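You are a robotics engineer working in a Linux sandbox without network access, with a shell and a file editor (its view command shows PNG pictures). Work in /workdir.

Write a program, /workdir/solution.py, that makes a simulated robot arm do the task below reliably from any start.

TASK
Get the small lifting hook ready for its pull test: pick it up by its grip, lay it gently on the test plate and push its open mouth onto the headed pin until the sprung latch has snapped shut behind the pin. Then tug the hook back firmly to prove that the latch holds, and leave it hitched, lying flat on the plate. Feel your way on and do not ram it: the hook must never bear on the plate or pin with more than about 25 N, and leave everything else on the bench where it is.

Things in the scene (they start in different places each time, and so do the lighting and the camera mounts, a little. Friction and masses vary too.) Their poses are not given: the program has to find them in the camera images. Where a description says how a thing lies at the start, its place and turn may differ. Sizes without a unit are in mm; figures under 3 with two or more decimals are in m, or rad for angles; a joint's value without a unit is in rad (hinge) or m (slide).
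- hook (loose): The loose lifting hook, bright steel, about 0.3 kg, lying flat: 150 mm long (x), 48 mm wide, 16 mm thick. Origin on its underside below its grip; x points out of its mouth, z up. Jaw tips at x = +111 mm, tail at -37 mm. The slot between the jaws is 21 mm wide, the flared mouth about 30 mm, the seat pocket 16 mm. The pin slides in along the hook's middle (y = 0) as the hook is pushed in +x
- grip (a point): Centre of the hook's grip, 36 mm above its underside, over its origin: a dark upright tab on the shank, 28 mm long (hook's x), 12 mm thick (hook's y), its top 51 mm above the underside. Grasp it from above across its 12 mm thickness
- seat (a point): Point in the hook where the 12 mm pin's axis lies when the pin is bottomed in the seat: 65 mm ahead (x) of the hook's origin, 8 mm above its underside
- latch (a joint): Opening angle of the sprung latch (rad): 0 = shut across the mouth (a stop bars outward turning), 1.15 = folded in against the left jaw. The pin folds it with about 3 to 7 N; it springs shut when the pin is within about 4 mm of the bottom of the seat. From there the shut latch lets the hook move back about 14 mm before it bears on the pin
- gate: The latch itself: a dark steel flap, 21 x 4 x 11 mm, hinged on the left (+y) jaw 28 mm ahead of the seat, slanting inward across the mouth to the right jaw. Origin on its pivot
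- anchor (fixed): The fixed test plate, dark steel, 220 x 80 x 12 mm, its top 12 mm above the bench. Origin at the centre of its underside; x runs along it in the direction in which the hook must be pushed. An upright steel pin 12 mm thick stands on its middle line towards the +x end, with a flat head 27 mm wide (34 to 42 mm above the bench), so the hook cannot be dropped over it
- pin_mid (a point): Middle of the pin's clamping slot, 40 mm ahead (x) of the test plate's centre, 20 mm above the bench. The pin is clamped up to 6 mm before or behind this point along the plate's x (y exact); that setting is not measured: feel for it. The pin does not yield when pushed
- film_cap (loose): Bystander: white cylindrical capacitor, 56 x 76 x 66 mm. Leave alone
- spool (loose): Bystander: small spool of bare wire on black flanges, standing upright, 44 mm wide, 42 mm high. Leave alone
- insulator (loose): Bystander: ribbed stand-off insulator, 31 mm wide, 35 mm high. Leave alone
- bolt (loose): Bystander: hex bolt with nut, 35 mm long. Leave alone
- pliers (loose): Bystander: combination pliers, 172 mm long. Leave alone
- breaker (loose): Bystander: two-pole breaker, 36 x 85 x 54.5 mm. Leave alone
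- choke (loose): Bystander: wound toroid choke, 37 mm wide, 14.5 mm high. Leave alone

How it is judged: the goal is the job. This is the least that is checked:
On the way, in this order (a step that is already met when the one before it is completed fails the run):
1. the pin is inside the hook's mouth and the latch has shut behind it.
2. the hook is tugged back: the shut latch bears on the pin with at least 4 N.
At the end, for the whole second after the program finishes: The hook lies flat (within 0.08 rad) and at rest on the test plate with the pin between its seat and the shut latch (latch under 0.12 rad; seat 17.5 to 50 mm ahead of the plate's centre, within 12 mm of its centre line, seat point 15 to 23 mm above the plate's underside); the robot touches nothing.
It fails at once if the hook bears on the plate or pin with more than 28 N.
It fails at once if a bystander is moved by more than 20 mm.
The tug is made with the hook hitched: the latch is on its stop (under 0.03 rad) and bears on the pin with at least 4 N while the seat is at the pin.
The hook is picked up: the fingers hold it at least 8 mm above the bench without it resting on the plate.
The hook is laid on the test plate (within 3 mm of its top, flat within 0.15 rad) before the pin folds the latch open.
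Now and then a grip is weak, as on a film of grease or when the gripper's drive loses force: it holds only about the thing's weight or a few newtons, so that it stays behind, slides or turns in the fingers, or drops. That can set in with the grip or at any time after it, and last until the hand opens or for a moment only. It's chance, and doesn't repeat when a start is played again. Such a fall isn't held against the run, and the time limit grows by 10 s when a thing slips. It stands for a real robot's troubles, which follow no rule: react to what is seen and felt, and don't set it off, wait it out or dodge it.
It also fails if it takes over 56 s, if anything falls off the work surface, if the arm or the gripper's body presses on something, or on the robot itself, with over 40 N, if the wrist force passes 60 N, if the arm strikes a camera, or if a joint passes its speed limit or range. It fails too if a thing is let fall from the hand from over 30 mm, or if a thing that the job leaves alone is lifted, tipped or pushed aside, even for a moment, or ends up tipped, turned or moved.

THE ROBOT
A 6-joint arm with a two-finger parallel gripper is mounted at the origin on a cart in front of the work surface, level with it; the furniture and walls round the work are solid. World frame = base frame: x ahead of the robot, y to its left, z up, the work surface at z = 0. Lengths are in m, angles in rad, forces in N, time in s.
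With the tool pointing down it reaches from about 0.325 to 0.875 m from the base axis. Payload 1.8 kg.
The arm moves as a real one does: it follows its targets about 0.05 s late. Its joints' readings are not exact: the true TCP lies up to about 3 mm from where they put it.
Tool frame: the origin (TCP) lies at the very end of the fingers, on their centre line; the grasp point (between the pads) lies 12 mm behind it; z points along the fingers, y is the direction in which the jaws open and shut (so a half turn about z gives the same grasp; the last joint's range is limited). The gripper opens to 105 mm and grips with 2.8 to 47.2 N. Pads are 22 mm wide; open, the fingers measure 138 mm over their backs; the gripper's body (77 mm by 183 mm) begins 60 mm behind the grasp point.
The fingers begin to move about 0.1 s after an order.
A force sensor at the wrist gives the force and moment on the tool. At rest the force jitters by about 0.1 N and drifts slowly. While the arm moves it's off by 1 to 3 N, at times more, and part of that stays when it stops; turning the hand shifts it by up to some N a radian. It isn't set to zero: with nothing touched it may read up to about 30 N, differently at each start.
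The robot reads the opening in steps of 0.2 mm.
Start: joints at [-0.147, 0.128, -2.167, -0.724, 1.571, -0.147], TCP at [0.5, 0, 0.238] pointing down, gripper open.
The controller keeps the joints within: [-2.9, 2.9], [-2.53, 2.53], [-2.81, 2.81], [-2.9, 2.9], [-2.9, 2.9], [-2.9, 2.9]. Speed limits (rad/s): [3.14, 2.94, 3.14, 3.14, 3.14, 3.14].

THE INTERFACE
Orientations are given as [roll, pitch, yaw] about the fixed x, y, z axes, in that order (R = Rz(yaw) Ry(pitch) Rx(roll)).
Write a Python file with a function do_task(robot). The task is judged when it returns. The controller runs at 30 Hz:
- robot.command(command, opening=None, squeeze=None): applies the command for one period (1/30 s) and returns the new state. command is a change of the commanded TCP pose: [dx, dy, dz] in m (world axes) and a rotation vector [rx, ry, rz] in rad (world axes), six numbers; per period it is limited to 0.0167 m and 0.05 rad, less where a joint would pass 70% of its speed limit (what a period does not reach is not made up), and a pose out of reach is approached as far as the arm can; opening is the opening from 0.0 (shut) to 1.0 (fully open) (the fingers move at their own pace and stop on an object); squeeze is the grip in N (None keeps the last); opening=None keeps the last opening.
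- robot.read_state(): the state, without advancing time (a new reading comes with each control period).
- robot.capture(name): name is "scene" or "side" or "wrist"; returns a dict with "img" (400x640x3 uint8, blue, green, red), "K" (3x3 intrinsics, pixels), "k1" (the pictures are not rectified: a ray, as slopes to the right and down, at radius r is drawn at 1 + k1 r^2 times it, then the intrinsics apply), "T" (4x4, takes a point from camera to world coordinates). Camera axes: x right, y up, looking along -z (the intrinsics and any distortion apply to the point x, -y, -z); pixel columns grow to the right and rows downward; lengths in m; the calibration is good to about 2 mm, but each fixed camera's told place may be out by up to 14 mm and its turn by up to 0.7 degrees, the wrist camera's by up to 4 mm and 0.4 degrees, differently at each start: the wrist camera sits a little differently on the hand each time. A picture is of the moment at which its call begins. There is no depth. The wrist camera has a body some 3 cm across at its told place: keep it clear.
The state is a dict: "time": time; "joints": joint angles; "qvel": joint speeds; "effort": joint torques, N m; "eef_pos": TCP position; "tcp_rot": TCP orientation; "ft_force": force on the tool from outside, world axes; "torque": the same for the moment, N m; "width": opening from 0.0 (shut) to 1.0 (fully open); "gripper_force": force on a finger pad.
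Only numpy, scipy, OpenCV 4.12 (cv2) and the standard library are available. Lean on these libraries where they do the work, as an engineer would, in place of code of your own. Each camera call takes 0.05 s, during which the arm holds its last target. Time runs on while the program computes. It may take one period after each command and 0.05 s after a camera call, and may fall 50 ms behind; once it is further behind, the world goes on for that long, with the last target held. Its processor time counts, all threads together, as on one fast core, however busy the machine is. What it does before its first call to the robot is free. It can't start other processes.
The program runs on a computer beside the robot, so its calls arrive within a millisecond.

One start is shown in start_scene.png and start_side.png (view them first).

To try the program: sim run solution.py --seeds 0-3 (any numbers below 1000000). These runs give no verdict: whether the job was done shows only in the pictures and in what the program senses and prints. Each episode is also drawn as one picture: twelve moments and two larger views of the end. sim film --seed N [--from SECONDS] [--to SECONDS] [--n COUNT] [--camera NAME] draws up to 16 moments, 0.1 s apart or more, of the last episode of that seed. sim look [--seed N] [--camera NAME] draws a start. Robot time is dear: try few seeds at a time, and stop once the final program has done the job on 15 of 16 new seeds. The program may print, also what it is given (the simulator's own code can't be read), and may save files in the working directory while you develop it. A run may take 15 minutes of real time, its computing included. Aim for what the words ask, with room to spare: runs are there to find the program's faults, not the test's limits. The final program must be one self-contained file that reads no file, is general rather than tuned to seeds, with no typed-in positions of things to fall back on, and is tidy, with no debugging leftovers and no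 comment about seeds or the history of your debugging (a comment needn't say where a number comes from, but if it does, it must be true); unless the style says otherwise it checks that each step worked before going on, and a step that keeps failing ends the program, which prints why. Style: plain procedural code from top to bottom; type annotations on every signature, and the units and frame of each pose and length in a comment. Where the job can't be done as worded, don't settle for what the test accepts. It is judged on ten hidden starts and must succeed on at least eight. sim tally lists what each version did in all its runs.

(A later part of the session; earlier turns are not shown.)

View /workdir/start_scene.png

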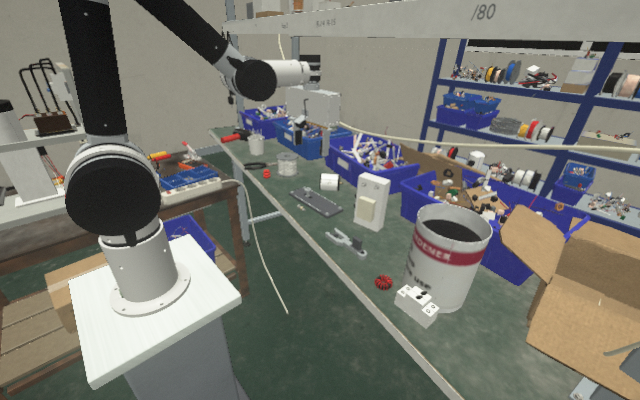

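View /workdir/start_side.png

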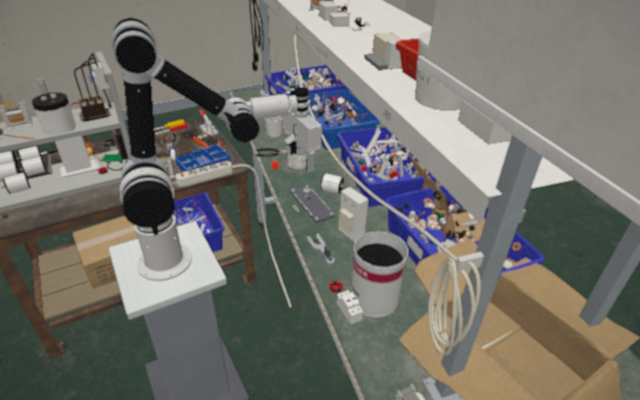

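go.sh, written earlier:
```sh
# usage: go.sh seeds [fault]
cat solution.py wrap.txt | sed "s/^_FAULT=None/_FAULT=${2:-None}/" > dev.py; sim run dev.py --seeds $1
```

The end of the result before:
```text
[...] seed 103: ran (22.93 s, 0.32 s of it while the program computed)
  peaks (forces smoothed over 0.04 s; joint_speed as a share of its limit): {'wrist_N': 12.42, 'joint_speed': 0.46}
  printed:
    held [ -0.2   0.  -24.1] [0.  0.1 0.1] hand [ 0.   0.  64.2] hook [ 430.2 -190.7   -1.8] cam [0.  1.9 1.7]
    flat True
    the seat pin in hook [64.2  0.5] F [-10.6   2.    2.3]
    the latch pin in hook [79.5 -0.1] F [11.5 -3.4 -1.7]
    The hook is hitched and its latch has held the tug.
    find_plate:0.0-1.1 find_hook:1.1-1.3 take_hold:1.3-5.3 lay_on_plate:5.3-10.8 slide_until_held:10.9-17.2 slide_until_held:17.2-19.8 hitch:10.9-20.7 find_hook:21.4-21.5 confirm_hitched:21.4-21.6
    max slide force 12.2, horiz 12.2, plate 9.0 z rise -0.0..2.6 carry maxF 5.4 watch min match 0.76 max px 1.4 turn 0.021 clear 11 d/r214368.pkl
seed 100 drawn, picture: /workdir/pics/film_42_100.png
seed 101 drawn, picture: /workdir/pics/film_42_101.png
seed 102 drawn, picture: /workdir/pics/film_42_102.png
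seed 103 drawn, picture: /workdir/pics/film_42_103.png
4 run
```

```bash
cd /workdir; sh go.sh 13; sh go.sh 10 "('lay_on_plate',0.5,'weak',0.4)"; sed -n '1,/^# --.*geometry/p' solution.py; sed -n '/^# --.*keeping clear/,/^# --.*vision/p' solution.py; python3 -m pyflakes solution.py 2>&1 | head -3
```

```text
seed 13: ran (26.31 s, 0.21 s of it while the program computed)
  peaks (forces smoothed over 0.04 s; joint_speed as a share of its limit): {'wrist_N': 13.42, 'joint_speed': 0.48}
  printed:
    held [  2.6  -0.3 -25.1] [-1.3 -3.8  0.1] hand [-24.   -0.   74.8] hook [ 501.6 -156.9   -0.1] cam [ 0.   2.3 -1.6]
    flat False
    held [  3.8   0.1 -25.7] [0.5 0.2 0. ] hand [ 0.   0.  83.8] hook [568.5  14.   12.1] cam [ 0.   2.3 -1.6]
    the seat pin in hook [63.9 -0.8] F [-11.    0.9   1. ]
    the latch pin in hook [78.7 -1.1] F [12.3 -4.  -0.9]
    The hook is hitched and its latch has held the tug.
    find_plate:0.0-1.2 find_hook:1.2-1.3 take_hold:1.3-5.7 lay_on_plate:5.7-11.3 find_hook:11.7-11.7 take_hold:11.7-13.6 slide_until_held:13.6-20.8 slide_until_held:20.8-23.1 hitch:13.6-24.1 find_hook:24.9-24.9 confirm_hitched:24.9-24.9
    max slide force 13.1, horiz 13.1, plate 5.5 z rise 0.1..2.3 carry maxF 7.8 watch min match 0.73 max px 1.8 turn 0.033 clear 7 d/r216886.pkl
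seed 13 drawn, picture: /workdir/pics/film_43_13.png
1 run
seed 10: ran (33.22 s, 0.28 s of it while the program computed)
  peaks (forces smoothed over 0.04 s; joint_speed as a share of its limit): {'wrist_N': 12.8, 'joint_speed': 0.34}
  printed:
    held [ 13.4   0.2 -20.1] [  0.9 -20.9   0.1] hand [-12.   20.   37.3] hook [ 458.4 -321.2   -2.8] cam [ 0.  -2.4  1.5]
    At 6.5 s the hook has slipped in the fingers.
    held [ 14.1   0.6 -20.7] [  2.3 -21.3   0.1] hand [-12.   20.   36.1] hook [ 459.  -323.9    0.2] cam [ 0.  -2.6  1.5]
    flat False
    held [  0.    0.  -24.3] [0.  0.1 0.3] hand [ 0.   0.  84.2] hook [538.4 -29.6  12. ] cam [ 0.  -2.4  3.4]
    the seat pin in hook [63.7  0.5] F [-12.7  -0.5   2.1]
    the latch pin in hook [78.9  0.2] F [10.9 -3.5 -1.5]
    The hook is hitched and its latch has held the tug.
    find_plate:0.0-1.2 find_hook:1.2-1.3 take_hold:1.3-5.8 lay_on_plate:5.8-6.5 put_down:6.5-8.5 find_hook:8.5-8.5 take_hold:8.5-10.1 lay_on_plate:10.1-16.6 find_hook:17.0-17.1 take_hold:17.1-20.6 slide_until_held:20.7-27.5 slide_until_held:27.5-30.1 hitch:20.7-31.0 find_hook:31.7-31.8 confirm_hitched:31.7-31.8
    max slide force 13.0, horiz 12.9, plate 2.3 z rise -0.3..2.3 carry maxF 11.8 watch min match 0.74 max px 20.5 turn 0.158 clear 7 d/r219090.pkl
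seed 10 drawn, picture: /workdir/pics/film_44_10.png
1 run
"""Hitch the lifting hook onto the test pin and prove its latch with a tug.

Lengths are in m, angles in rad, forces in N and times in s, unless marked mm or px.
A pose is a 4x4 matrix that takes points from a thing's own frame to its parent frame,
which is the world unless another is named. Besides the hook's and the plate's frames:
- the hand frame is the tool frame turned half a turn about its x axis: origin at the TCP,
  z up along the fingers, x towards the wrist camera; it is level when the hand points down;
- the pin frame is the plate's frame moved along its x axis to the pin's axis.
"""
from dataclasses import dataclass
from typing import Any

import cv2
import numpy as np
from scipy.optimize import least_squares
from scipy.spatial import ConvexHull
from scipy.spatial.transform import Rotation

Array = np.ndarray
Shot = dict[str, Any]  # a wrist picture with its calibration and the hand's world pose
Edges = tuple[Array, Array]  # points (m) and bright-to-dark unit normals, in a thing's frame

# Hook and plate, from their description.
GRIP_HEIGHT = 0.037  # m, hook frame: where the pads are centred, just above the grip's centre
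GRIP_THICKNESS = 0.012  # m
SEAT_X = 0.065  # m, hook frame: the pin's axis when bottomed in the seat
LATCH_X = 0.079  # m, hook frame: the pin's axis when it bears on the shut latch
HOOK_WEIGHT = 3.0  # N
PLATE_TOP = 0.012  # m above the bench
SLOT_X = 0.040  # m, plate frame: middle of the pin's slot

# Their bright top faces, traced from wrist close-ups; outlines run counter-clockwise.
HOOK_OUTLINE = np.array([  # mm, hook frame
    (19.3, -8.7), (44, -8.7), (44, -16.8), (52, -16.8), (56, -19.8), (100.5, -19.8),
    (109, -22.5), (112.4, -15.6), (100.5, -8.8), (58, -8.6), (58, 8.2), (69.3, 8.2),
    (69.3, 13.8), (100.5, 13.8), (103, 11.8), (112.7, 16.8), (109.5, 23.4), (101.5, 20.5),
    (101.5, 23.8), (56.5, 23.8), (56, 21), (49, 16.6), (44, 16.6), (44, 8.7), (19.3, 8.7)])
STRIPES = [(-76.5, 76.5, y - 1.6, y + 1.6) for y in (-38.3, 38.3)]  # mm, plate frame: x, y ranges
SCREWS = [(x, y, 6.8) for x in (-100.3, 100.3) for y in (-31.4, 31.4)]  # mm, plate frame: x, y, r
PIN_HEAD_RADIUS = 13.2  # mm
HOOK_TOP = 0.0155  # m, hook frame: height of the outline
PIN_TOP = 0.0415  # m, pin frame: height of the head's rim

# The hand and the way it is moved.
PERIOD = 1 / 30  # s
STROKE = 0.105  # m between the pads when fully open
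OPEN_WIDTH = 0.034  # m between the pads of an upright hand that straddles the grip
PAD_HEIGHT = 0.012  # m, hand frame: the grasp point
SOFT_SQUEEZE, FIRM_SQUEEZE = 4.0, 45.0  # N
LOOKOUTS = [(0.45, -0.03, 0.228), (0.44, -0.13, 0.228), (0.45, 0.07, 0.228)]  # m, world: TCP
HOVER = 0.045  # m above the grasp, at which the fingertips clear the grip
CARRY_HEIGHT = 0.026  # m, world: the hook's underside in transit, low in case it drops
STAND_OFF = 0.135  # m, pin frame: the hook's origin is laid down this far short of the pin
SKIM = 0.0013  # m above the plate while sliding: the stiff arm would grind the hook into it
PIN_LINE = -0.0005  # m, hook frame: y along which the pin enters, clear of the pocket's step
GRASP_MARGIN, TRAVEL_MARGIN = 0.008, 0.014  # m wanted between the hand and the fixtures
GIVE = 0.0004  # m per N that the target gives way: the joints stick for the first 3 mm or so
ATTEMPTS = 6

# Forces, N.
TOUCH_FORCE = 2.0  # shows that the hook has come down on something
EASY_FORCE = 5.0  # the hand gives way to any more than this
PROOF_FORCE = 11.0  # push into the seat, and tug on the latch
BUMP_FORCE = 15.0  # stops a move through free space
OVERLOAD = 20.0  # stops the hook's sliding on the plate

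# How far a guessed pose may be out: x, y, z (m) and turns about them (rad), world axes.
LYING = np.array([0.01, 0.01, 0.002, 0.002, 0.002, 0.1])
LOOSE = np.array([0.01, 0.01, 0.01, 0.1, 0.1, 0.1])
SLIDING = np.array([0.01, 0.01, 1e-4, 1e-4, 1e-4, 1e-4])
GOOD_MATCH = 0.62  # share of a thing's edges that must be found in the picture
MAP_CELL = 0.003  # m per px of the top views in which things are searched for
SEARCH_TURNS = np.radians(np.arange(0, 360, 6))  # rad, world headings tried in a search


class Setback(Exception):
    """A step did not work; the message says why."""


@dataclass
class Arm:
    """What the program keeps about the robot from one call to the next."""
    robot: Any
    state: dict[str, Any]  # the latest reading
    target: Array  # commanded hand pose, world frame
    camera_shift: Array  # m, hand frame: correction to the wrist camera's told place
    held: Array | None = None  # the gripped hook's pose in the hand frame
    free_force: Array | None = None  # N, world axes: wrist reading with the hook hanging free


# ------------------------------------------------------------------ geometry
# ------------------------------------------------------------------ keeping clear of the fixtures

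def prism(footprint: Any, top: float, bottom: float = -1.0) -> Array:
    """Face planes of an upright prism with a convex footprint, top and bottom (m, world frame)."""
    return ConvexHull([(x, y, z) for x, y in footprint for z in (bottom, top)]).equations


# Keep-out zones round the bench's fixtures, which are the same at every start; m, world frame,
# measured from pictures: the white switch box, its cover, its studs, the tin, the hanging cable.
FIXTURES = [
    prism([(0.580, -0.127), (0.596, -0.219), (0.635, -0.213), (0.619, -0.120)], 0.175),
    prism([(0.563, -0.150), (0.572, -0.203), (0.600, -0.200), (0.600, -0.146)], 0.113),
    prism([(0.569, -0.150), (0.577, -0.203), (0.600, -0.200), (0.600, -0.146)], 0.165),
    prism(circle(0.505, -0.460, 0.078), 0.215),
    prism([(0.578, 0.050), (0.509, -0.305), (0.519, -0.305), (0.588, 0.050)], 0.352, 0.322)]
HAND_PARTS = [  # outline (mm) and heights (m), hand frame
    (rectangle(-22, 22, -92, 92), (0.088, 0.11, 0.13, 0.15, 0.178)),  # body
    (rectangle(-20, 20, -68, 68), (0.068,)),  # finger slides
    (rectangle(-60, -20, -22, 22), (0.07, 0.12)),  # bracket behind the body
    (circle(84, 12, 20), (0.135, 0.17))]  # wrist camera
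HAND_POINTS = np.vstack([sample_edges([outline], z, 8)[0]  # m, hand frame
                         for outline, heights in HAND_PARTS for z in heights])


def clearance(hand: Array, body: Array = HAND_POINTS) -> float:
    """Gap (m) between the fixtures and a body (points in m, hand frame) at a world hand pose."""
    points = transform(hand, body)
    return min((points @ planes[:, :3].T + planes[:, 3]).max(axis=1).min() for planes in FIXTURES)


def hand_on_grip(roll: float, pitch: float) -> Array:
    """Pose of the hand in the hook frame, its pads on the grip, leaning by a roll and pitch (rad)."""
    return make_pose((0, 0, GRIP_HEIGHT), (roll, pitch, 0)) @ make_pose((0, 0, -PAD_HEIGHT))


def lined_up(pin: Array, short: float, z: float) -> Array:
    """World pose of a hook aimed at the pin (world pose), `short` (m) before it and z (m) above its base."""
    return pin @ make_pose((-short, -PIN_LINE, z))


def plan_grasp(hook: Array, pin: Array) -> Array:
    """World pose of the hand on the hook's grip, leaning only as far as the fixtures demand.

    The hand must also be clear once the hook is laid before the pin. Both are world poses.
    """
    laid = lined_up(pin, STAND_OFF, PLATE_TOP)
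    leans = [(roll, pitch) for roll in np.radians(np.arange(-32, 33, 2))
             for pitch in np.radians(np.arange(0, 21, 5))]
    for roll, pitch in sorted(leans, key=lambda lean: abs(lean[0]) + 0.5 * lean[1]):
        hand = hook @ hand_on_grip(roll, pitch)
        if clearance(hand) >= GRASP_MARGIN and clearance(laid @ hand_on_grip(0.0, pitch)) >= GRASP_MARGIN:
            return hand
    raise Setback("the hook lies too close to a fixture for the hand to reach its grip")


def is_clear(route: list[Array], body: Array, gap: float) -> bool:
    """Whether a body (m, hand frame) keeps a gap (m) on straight legs between world hand poses."""
    legs = [(start, difference(start, end)) for start, end in zip(route, route[1:])]
    return all(clearance(advanced(start, share * change), body) >= gap
               for start, change in legs for share in np.linspace(1, 0, 24))


def corners_between(start: Array, goal: Array) -> list[Array]:
    """World hand poses on the robot's side of the line between two others, least detour first.

    They stay close to the start's x, because the robot's side is also the bench's edge.
    """
    change = difference(start, goal)
    corners = [advanced(start, share * change - (back, 0, 0, 0, 0, 0))  # `back` in m, world -x
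               for share in np.arange(0.2, 1.1, 0.2) for back in np.arange(0.01, 0.15, 0.01)]
    return sorted((corner for corner in corners if corner[0, 3] > start[0, 3] - 0.025),
                  key=lambda corner: sum(np.linalg.norm((corner - end)[:3, 3]) for end in (start, goal)))


def plan_route(start: Array, goal: Array, bodies: list[Array]) -> list[Array]:
    """World hand poses that lead to the goal, if need be after backing off and round a corner.

    Each of `bodies` (points in m, hand frame) keeps its distance from the fixtures.
    """
    gaps = [min(TRAVEL_MARGIN, clearance(start, body) - 0.002, clearance(goal, body) - 0.002)
            for body in bodies]
    turn = difference(start, goal)[3:]
    back_offs = [[advanced(start, np.r_[-back, 0, 0, share * turn])]  # `back` in m, world -x
                 for back in (0.015, 0.03, 0.045, 0.06, 0.08) for share in (0.4, 0.0)]
    for back_off in [[]] + back_offs:
        first = (back_off or [start])[0]
        if not all(is_clear([start, first], body, gap) for body, gap in zip(bodies, gaps)):
            continue
        for via in [[]] + [[corner] for corner in corners_between(first, goal)]:
            if all(is_clear([first, *via, goal], body, gap) for body, gap in zip(bodies, gaps)):
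                return [*back_off, *via, goal]
    raise Setback("there is no clear way past the fixtures")


# ------------------------------------------------------------------ vision
```

```bash
cd /workdir; md5sum solution.py; sim run solution.py --seeds 2000-2007 | grep -v drawn
```

```text
1872898a3a05fb7724d5396661e7a2d3  solution.py
seed 2000: ran (25.24 s, 0.31 s of it while the program computed)
  peaks (forces smoothed over 0.04 s; joint_speed as a share of its limit): {'wrist_N': 12.9, 'joint_speed': 0.41}
  printed:
    The hook is hitched and its latch has held the tug.
seed 2001: ran (25.13 s, 0.15 s of it while the program computed)
  peaks (forces smoothed over 0.04 s; joint_speed as a share of its limit): {'wrist_N': 13.03, 'joint_speed': 0.45}
  printed:
    The hook is hitched and its latch has held the tug.
seed 2002: ran (25.11 s, 0.29 s of it while the program computed)
  peaks (forces smoothed over 0.04 s; joint_speed as a share of its limit): {'wrist_N': 12.55, 'joint_speed': 0.49}
  printed:
    The hook is hitched and its latch has held the tug.
seed 2003: ran (25.53 s, 0.35 s of it while the program computed)
  peaks (forces smoothed over 0.04 s; joint_speed as a share of its limit): {'wrist_N': 13.32, 'joint_speed': 0.46}
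  printed:
    The hook is hitched and its latch has held the tug.
seed 2004: ran (23.01 s, 0.19 s of it while the program computed)
  peaks (forces smoothed over 0.04 s; joint_speed as a share of its limit): {'wrist_N': 13.88, 'joint_speed': 0.43}
  printed:
    The hook is hitched and its latch has held the tug.
seed 2005: ran (25.11 s, 0.29 s of it while the program computed)
  peaks (forces smoothed over 0.04 s; joint_speed as a share of its limit): {'wrist_N': 12.27, 'joint_speed': 0.47}
  printed:
    The hook is hitched and its latch has held the tug.
seed 2006: ran (25.42 s, 0.23 s of it while the program computed)
  peaks (forces smoothed over 0.04 s; joint_speed as a share of its limit): {'wrist_N': 13.72, 'joint_speed': 0.47}
  printed:
    The hook is hitched and its latch has held the tug.
seed 2007: ran (22.42 s, 0.19 s of it while the program computed)
  peaks (forces smoothed over 0.04 s; joint_speed as a share of its limit): {'wrist_N': 12.44, 'joint_speed': 0.49}
  printed:
    The hook is hitched and its latch has held the tug.
8 run
```

```bash
cd /workdir; sim run solution.py --seeds 2008-2015 | grep -v drawn; python3 -c "
import cv2,glob,numpy as np
ims=[]
for s in range(2000,2016):
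    im=cv2.imread(glob.glob(f'pics/film_*_{s}.png')[0])[675:1060,100:560].copy();cv2.putText(im,str(s),(5,40),0,.8,(0,255,255),2);ims.append(im)
cv2.imwrite('m.png',np.vstack([np.hstack(ims[i:i+4]) for i in range(0,16,4)]))"; sim tally | tail -8
```

View /workdir/m.png

```text
seed 2008: ran (6.7 s, 0.62 s of it while the program computed)
  peaks (forces smoothed over 0.04 s; joint_speed as a share of its limit): {'wrist_N': 1.4, 'joint_speed': 0.17}
  printed:
    At 1.0 s the hook lies too close to a fixture for the hand to reach its grip.
    At 2.2 s the hook lies too close to a fixture for the hand to reach its grip.
    At 2.9 s the hook lies too close to a fixture for the hand to reach its grip.
    At 3.5 s the hook lies too close to a fixture for the hand to reach its grip.
    At 4.1 s the hook lies too close to a fixture for the hand to reach its grip.
    At 4.8 s the hook lies too close to a fixture for the hand to reach its grip.
    Giving up after 6 attempts.
seed 2009: ran (23.97 s, 0.29 s of it while the program computed)
  peaks (forces smoothed over 0.04 s; joint_speed as a share of its limit): {'wrist_N': 13.53, 'joint_speed': 0.47}
  printed:
    The hook is hitched and its latch has held the tug.
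seed 2010: ran (26.21 s, 0.21 s of it while the program computed)
  peaks (forces smoothed over 0.04 s; joint_speed as a share of its limit): {'wrist_N': 12.56, 'joint_speed': 0.46}
  printed:
    The hook is hitched and its latch has held the tug.
seed 2011: ran (23.48 s, 0.3 s of it while the program computed)
  peaks (forces smoothed over 0.04 s; joint_speed as a share of its limit): {'wrist_N': 13.18, 'joint_speed': 0.43}
  printed:
    The hook is hitched and its latch has held the tug.
seed 2012: ran (22.68 s, 0.18 s of it while the program computed)
  peaks (forces smoothed over 0.04 s; joint_speed as a share of its limit): {'wrist_N': 12.66, 'joint_speed': 0.46}
  printed:
    The hook is hitched and its latch has held the tug.
seed 2013: ran (25.02 s, 0.22 s of it while the program computed)
  peaks (forces smoothed over 0.04 s; joint_speed as a share of its limit): {'wrist_N': 12.58, 'joint_speed': 0.48}
  printed:
    The hook is hitched and its latch has held the tug.
seed 2014: ran (23.12 s, 0.12 s of it while the program computed)
  peaks (forces smoothed over 0.04 s; joint_speed as a share of its limit): {'wrist_N': 13.35, 'joint_speed': 0.38}
  printed:
    The hook is hitched and its latch has held the tug.
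seed 2015: ran (24.09 s, 0.17 s of it while the program computed)
  peaks (forces smoothed over 0.04 s; joint_speed as a share of its limit): {'wrist_N': 13.17, 'joint_speed': 0.46}
  printed:
    The hook is hitched and its latch has held the tug.
8 run
version 12, dev.py: 1 runs, on seeds 4; peak wrist force 22 N, highest fall 0 mm, largest shift of a thing to be left alone 0 mm
version 13, dev.py: 1 runs, on seeds 5; peak wrist force 13 N, highest fall 1 mm, largest shift of a thing to be left alone 0 mm
version 14, dev.py: 1 runs, on seeds 4; peak wrist force 13 N, highest fall 1 mm, largest shift of a thing to be left alone 0 mm
version 15, dev.py: 1 runs, on seeds 6; peak wrist force 13 N, highest fall 0 mm, largest shift of a thing to be left alone 0 mm
version 16, dev.py: 1 runs, on seeds 7; peak wrist force 14 N, highest fall 2 mm, largest shift of a thing to be left alone 1 mm
version 17, dev.py: 5 runs, on seeds 13,100-103; peak wrist force 14 N, highest fall 0 mm, largest shift of a thing to be left alone 0 mm
version 18, dev.py: 1 runs, on seeds 10; peak wrist force 13 N, highest fall 0 mm, largest shift of a thing to be left alone 0 mm
version 19, solution.py as it stands: 16 runs, on seeds 2000-2015; peak wrist force 14 N, highest fall 1 mm, largest shift of a thing to be left alone 0 mm
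```

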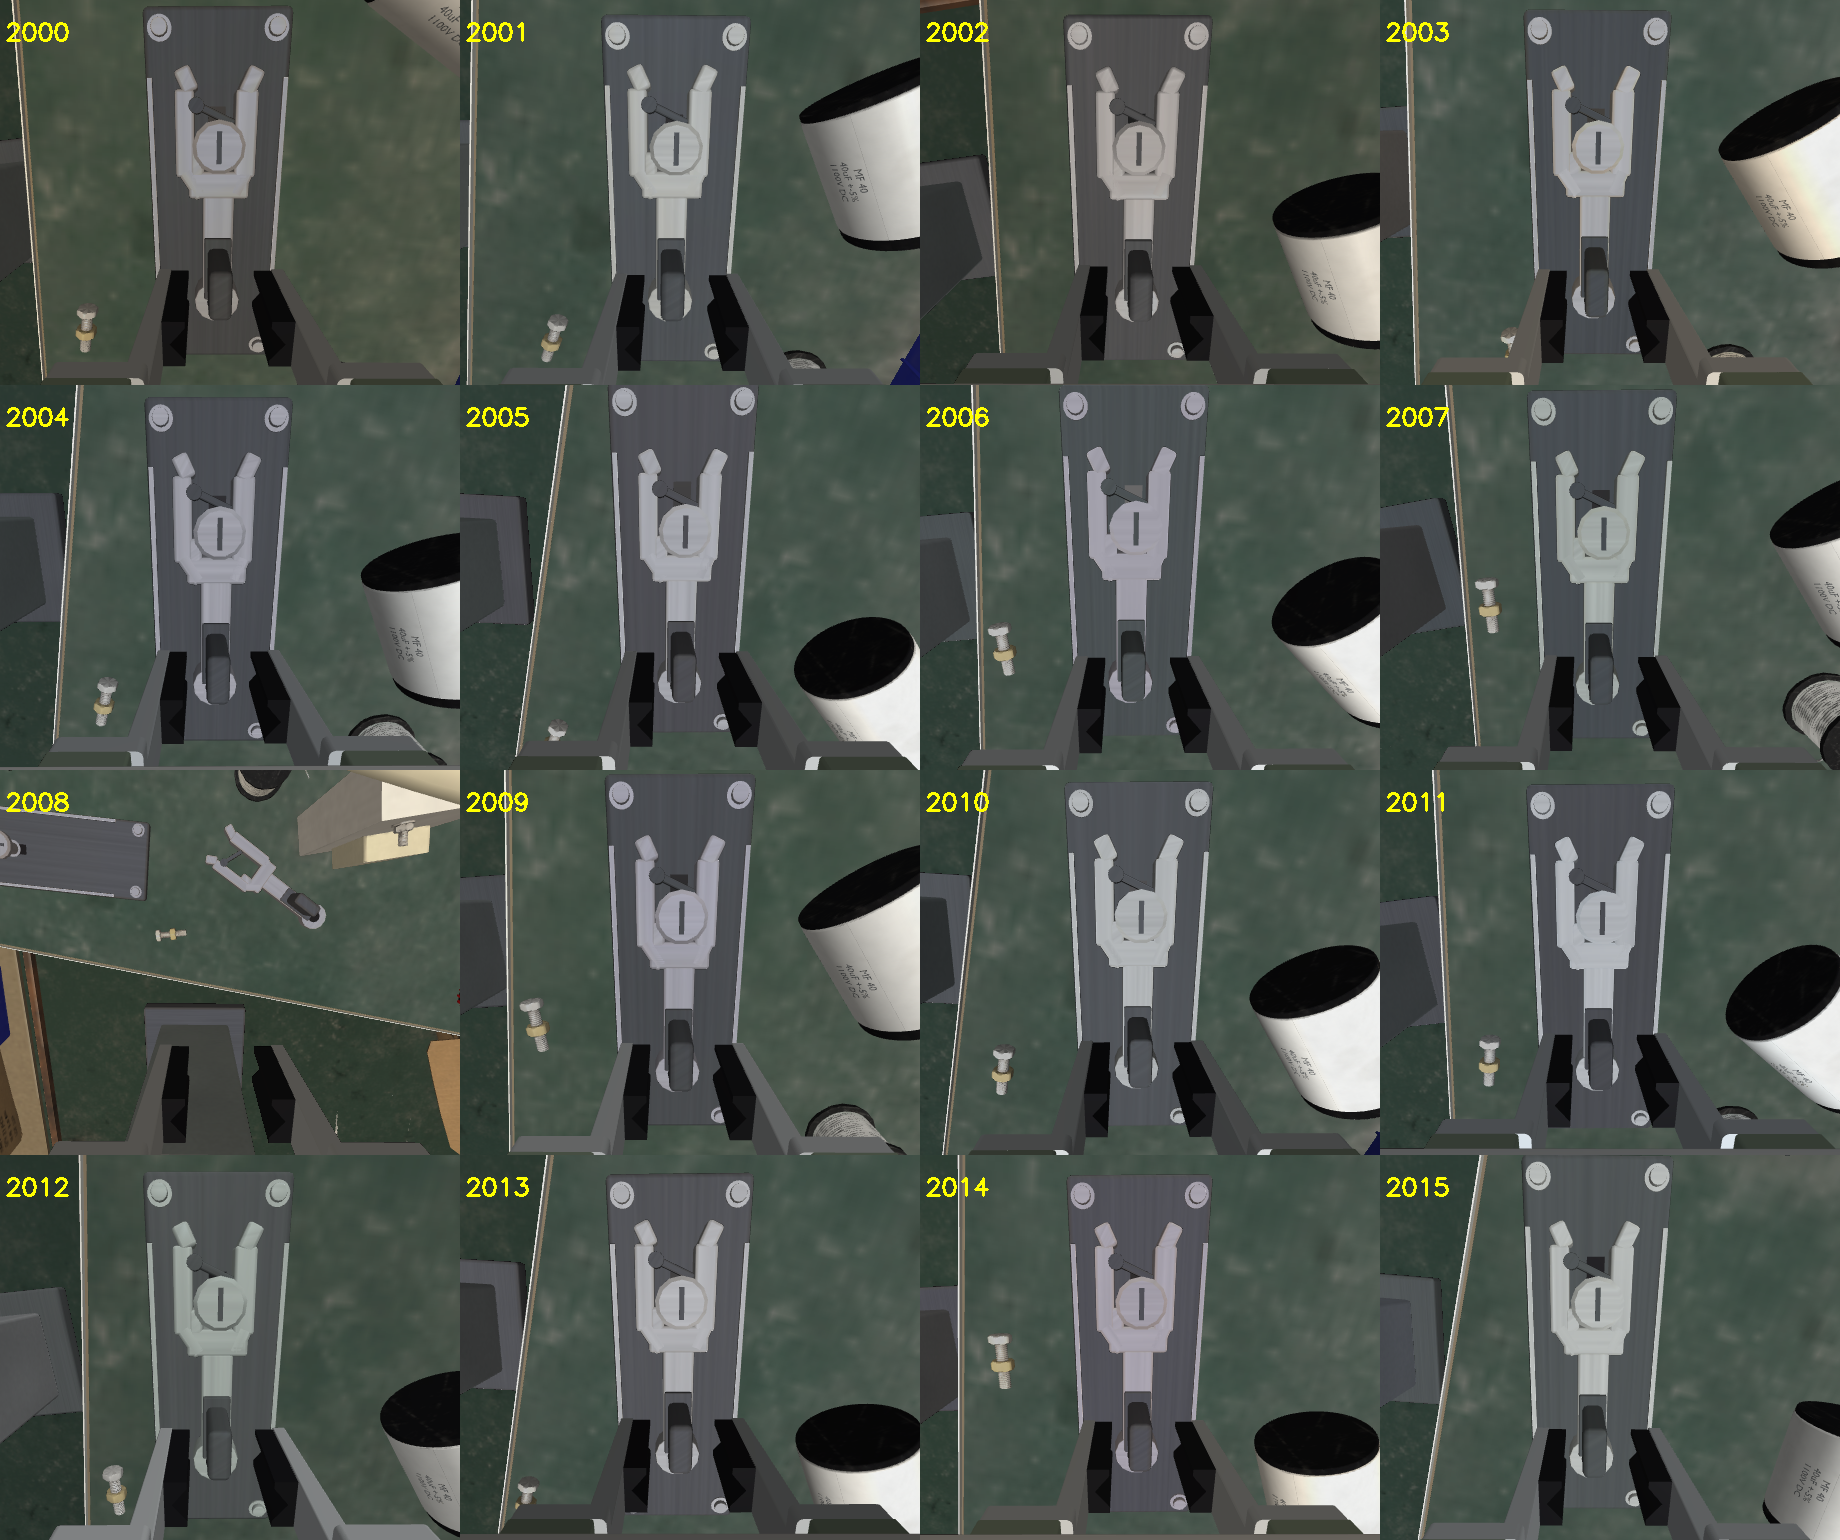

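```bash
cd /workdir; sim tally; rm -rf d sv dev.py head.py t[1-4].py probe.py survey.py u.py lg.py sh.py go.sh wrap.txt m.png m2.png __pycache__; md5sum solution.py; ls
```

```text
versions 1-7: 29 runs
version 8, dev.py: 1 runs, on seeds 3; peak wrist force 13 N, highest fall 0 mm, largest shift of a thing to be left alone 0 mm
version 9, dev.py: 1 runs, on seeds 8; peak wrist force 37 N, highest fall 0 mm, largest shift of a thing to be left alone 0 mm
version 10, dev.py: 1 runs, on seeds 8; peak wrist force 13 N, highest fall 0 mm, largest shift of a thing to be left alone 0 mm
version 11, dev.py: 1 runs, on seeds 11; peak wrist force 13 N, highest fall 0 mm, largest shift of a thing to be left alone 6 mm
version 12, dev.py: 1 runs, on seeds 4; peak wrist force 22 N, highest fall 0 mm, largest shift of a thing to be left alone 0 mm
version 13, dev.py: 1 runs, on seeds 5; peak wrist force 13 N, highest fall 1 mm, largest shift of a thing to be left alone 0 mm
version 14, dev.py: 1 runs, on seeds 4; peak wrist force 13 N, highest fall 1 mm, largest shift of a thing to be left alone 0 mm
version 15, dev.py: 1 runs, on seeds 6; peak wrist force 13 N, highest fall 0 mm, largest shift of a thing to be left alone 0 mm
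version 16, dev.py: 1 runs, on seeds 7; peak wrist force 14 N, highest fall 2 mm, largest shift of a thing to be left alone 1 mm
version 17, dev.py: 5 runs, on seeds 13,100-103; peak wrist force 14 N, highest fall 0 mm, largest shift of a thing to be left alone 0 mm
version 18, dev.py: 1 runs, on seeds 10; peak wrist force 13 N, highest fall 0 mm, largest shift of a thing to be left alone 0 mm
version 19, solution.py as it stands: 16 runs, on seeds 2000-2015; peak wrist force 14 N, highest fall 1 mm, largest shift of a thing to be left alone 0 mm
1872898a3a05fb7724d5396661e7a2d3  solution.py
pics
solution.py
start_scene.png
start_side.png
```

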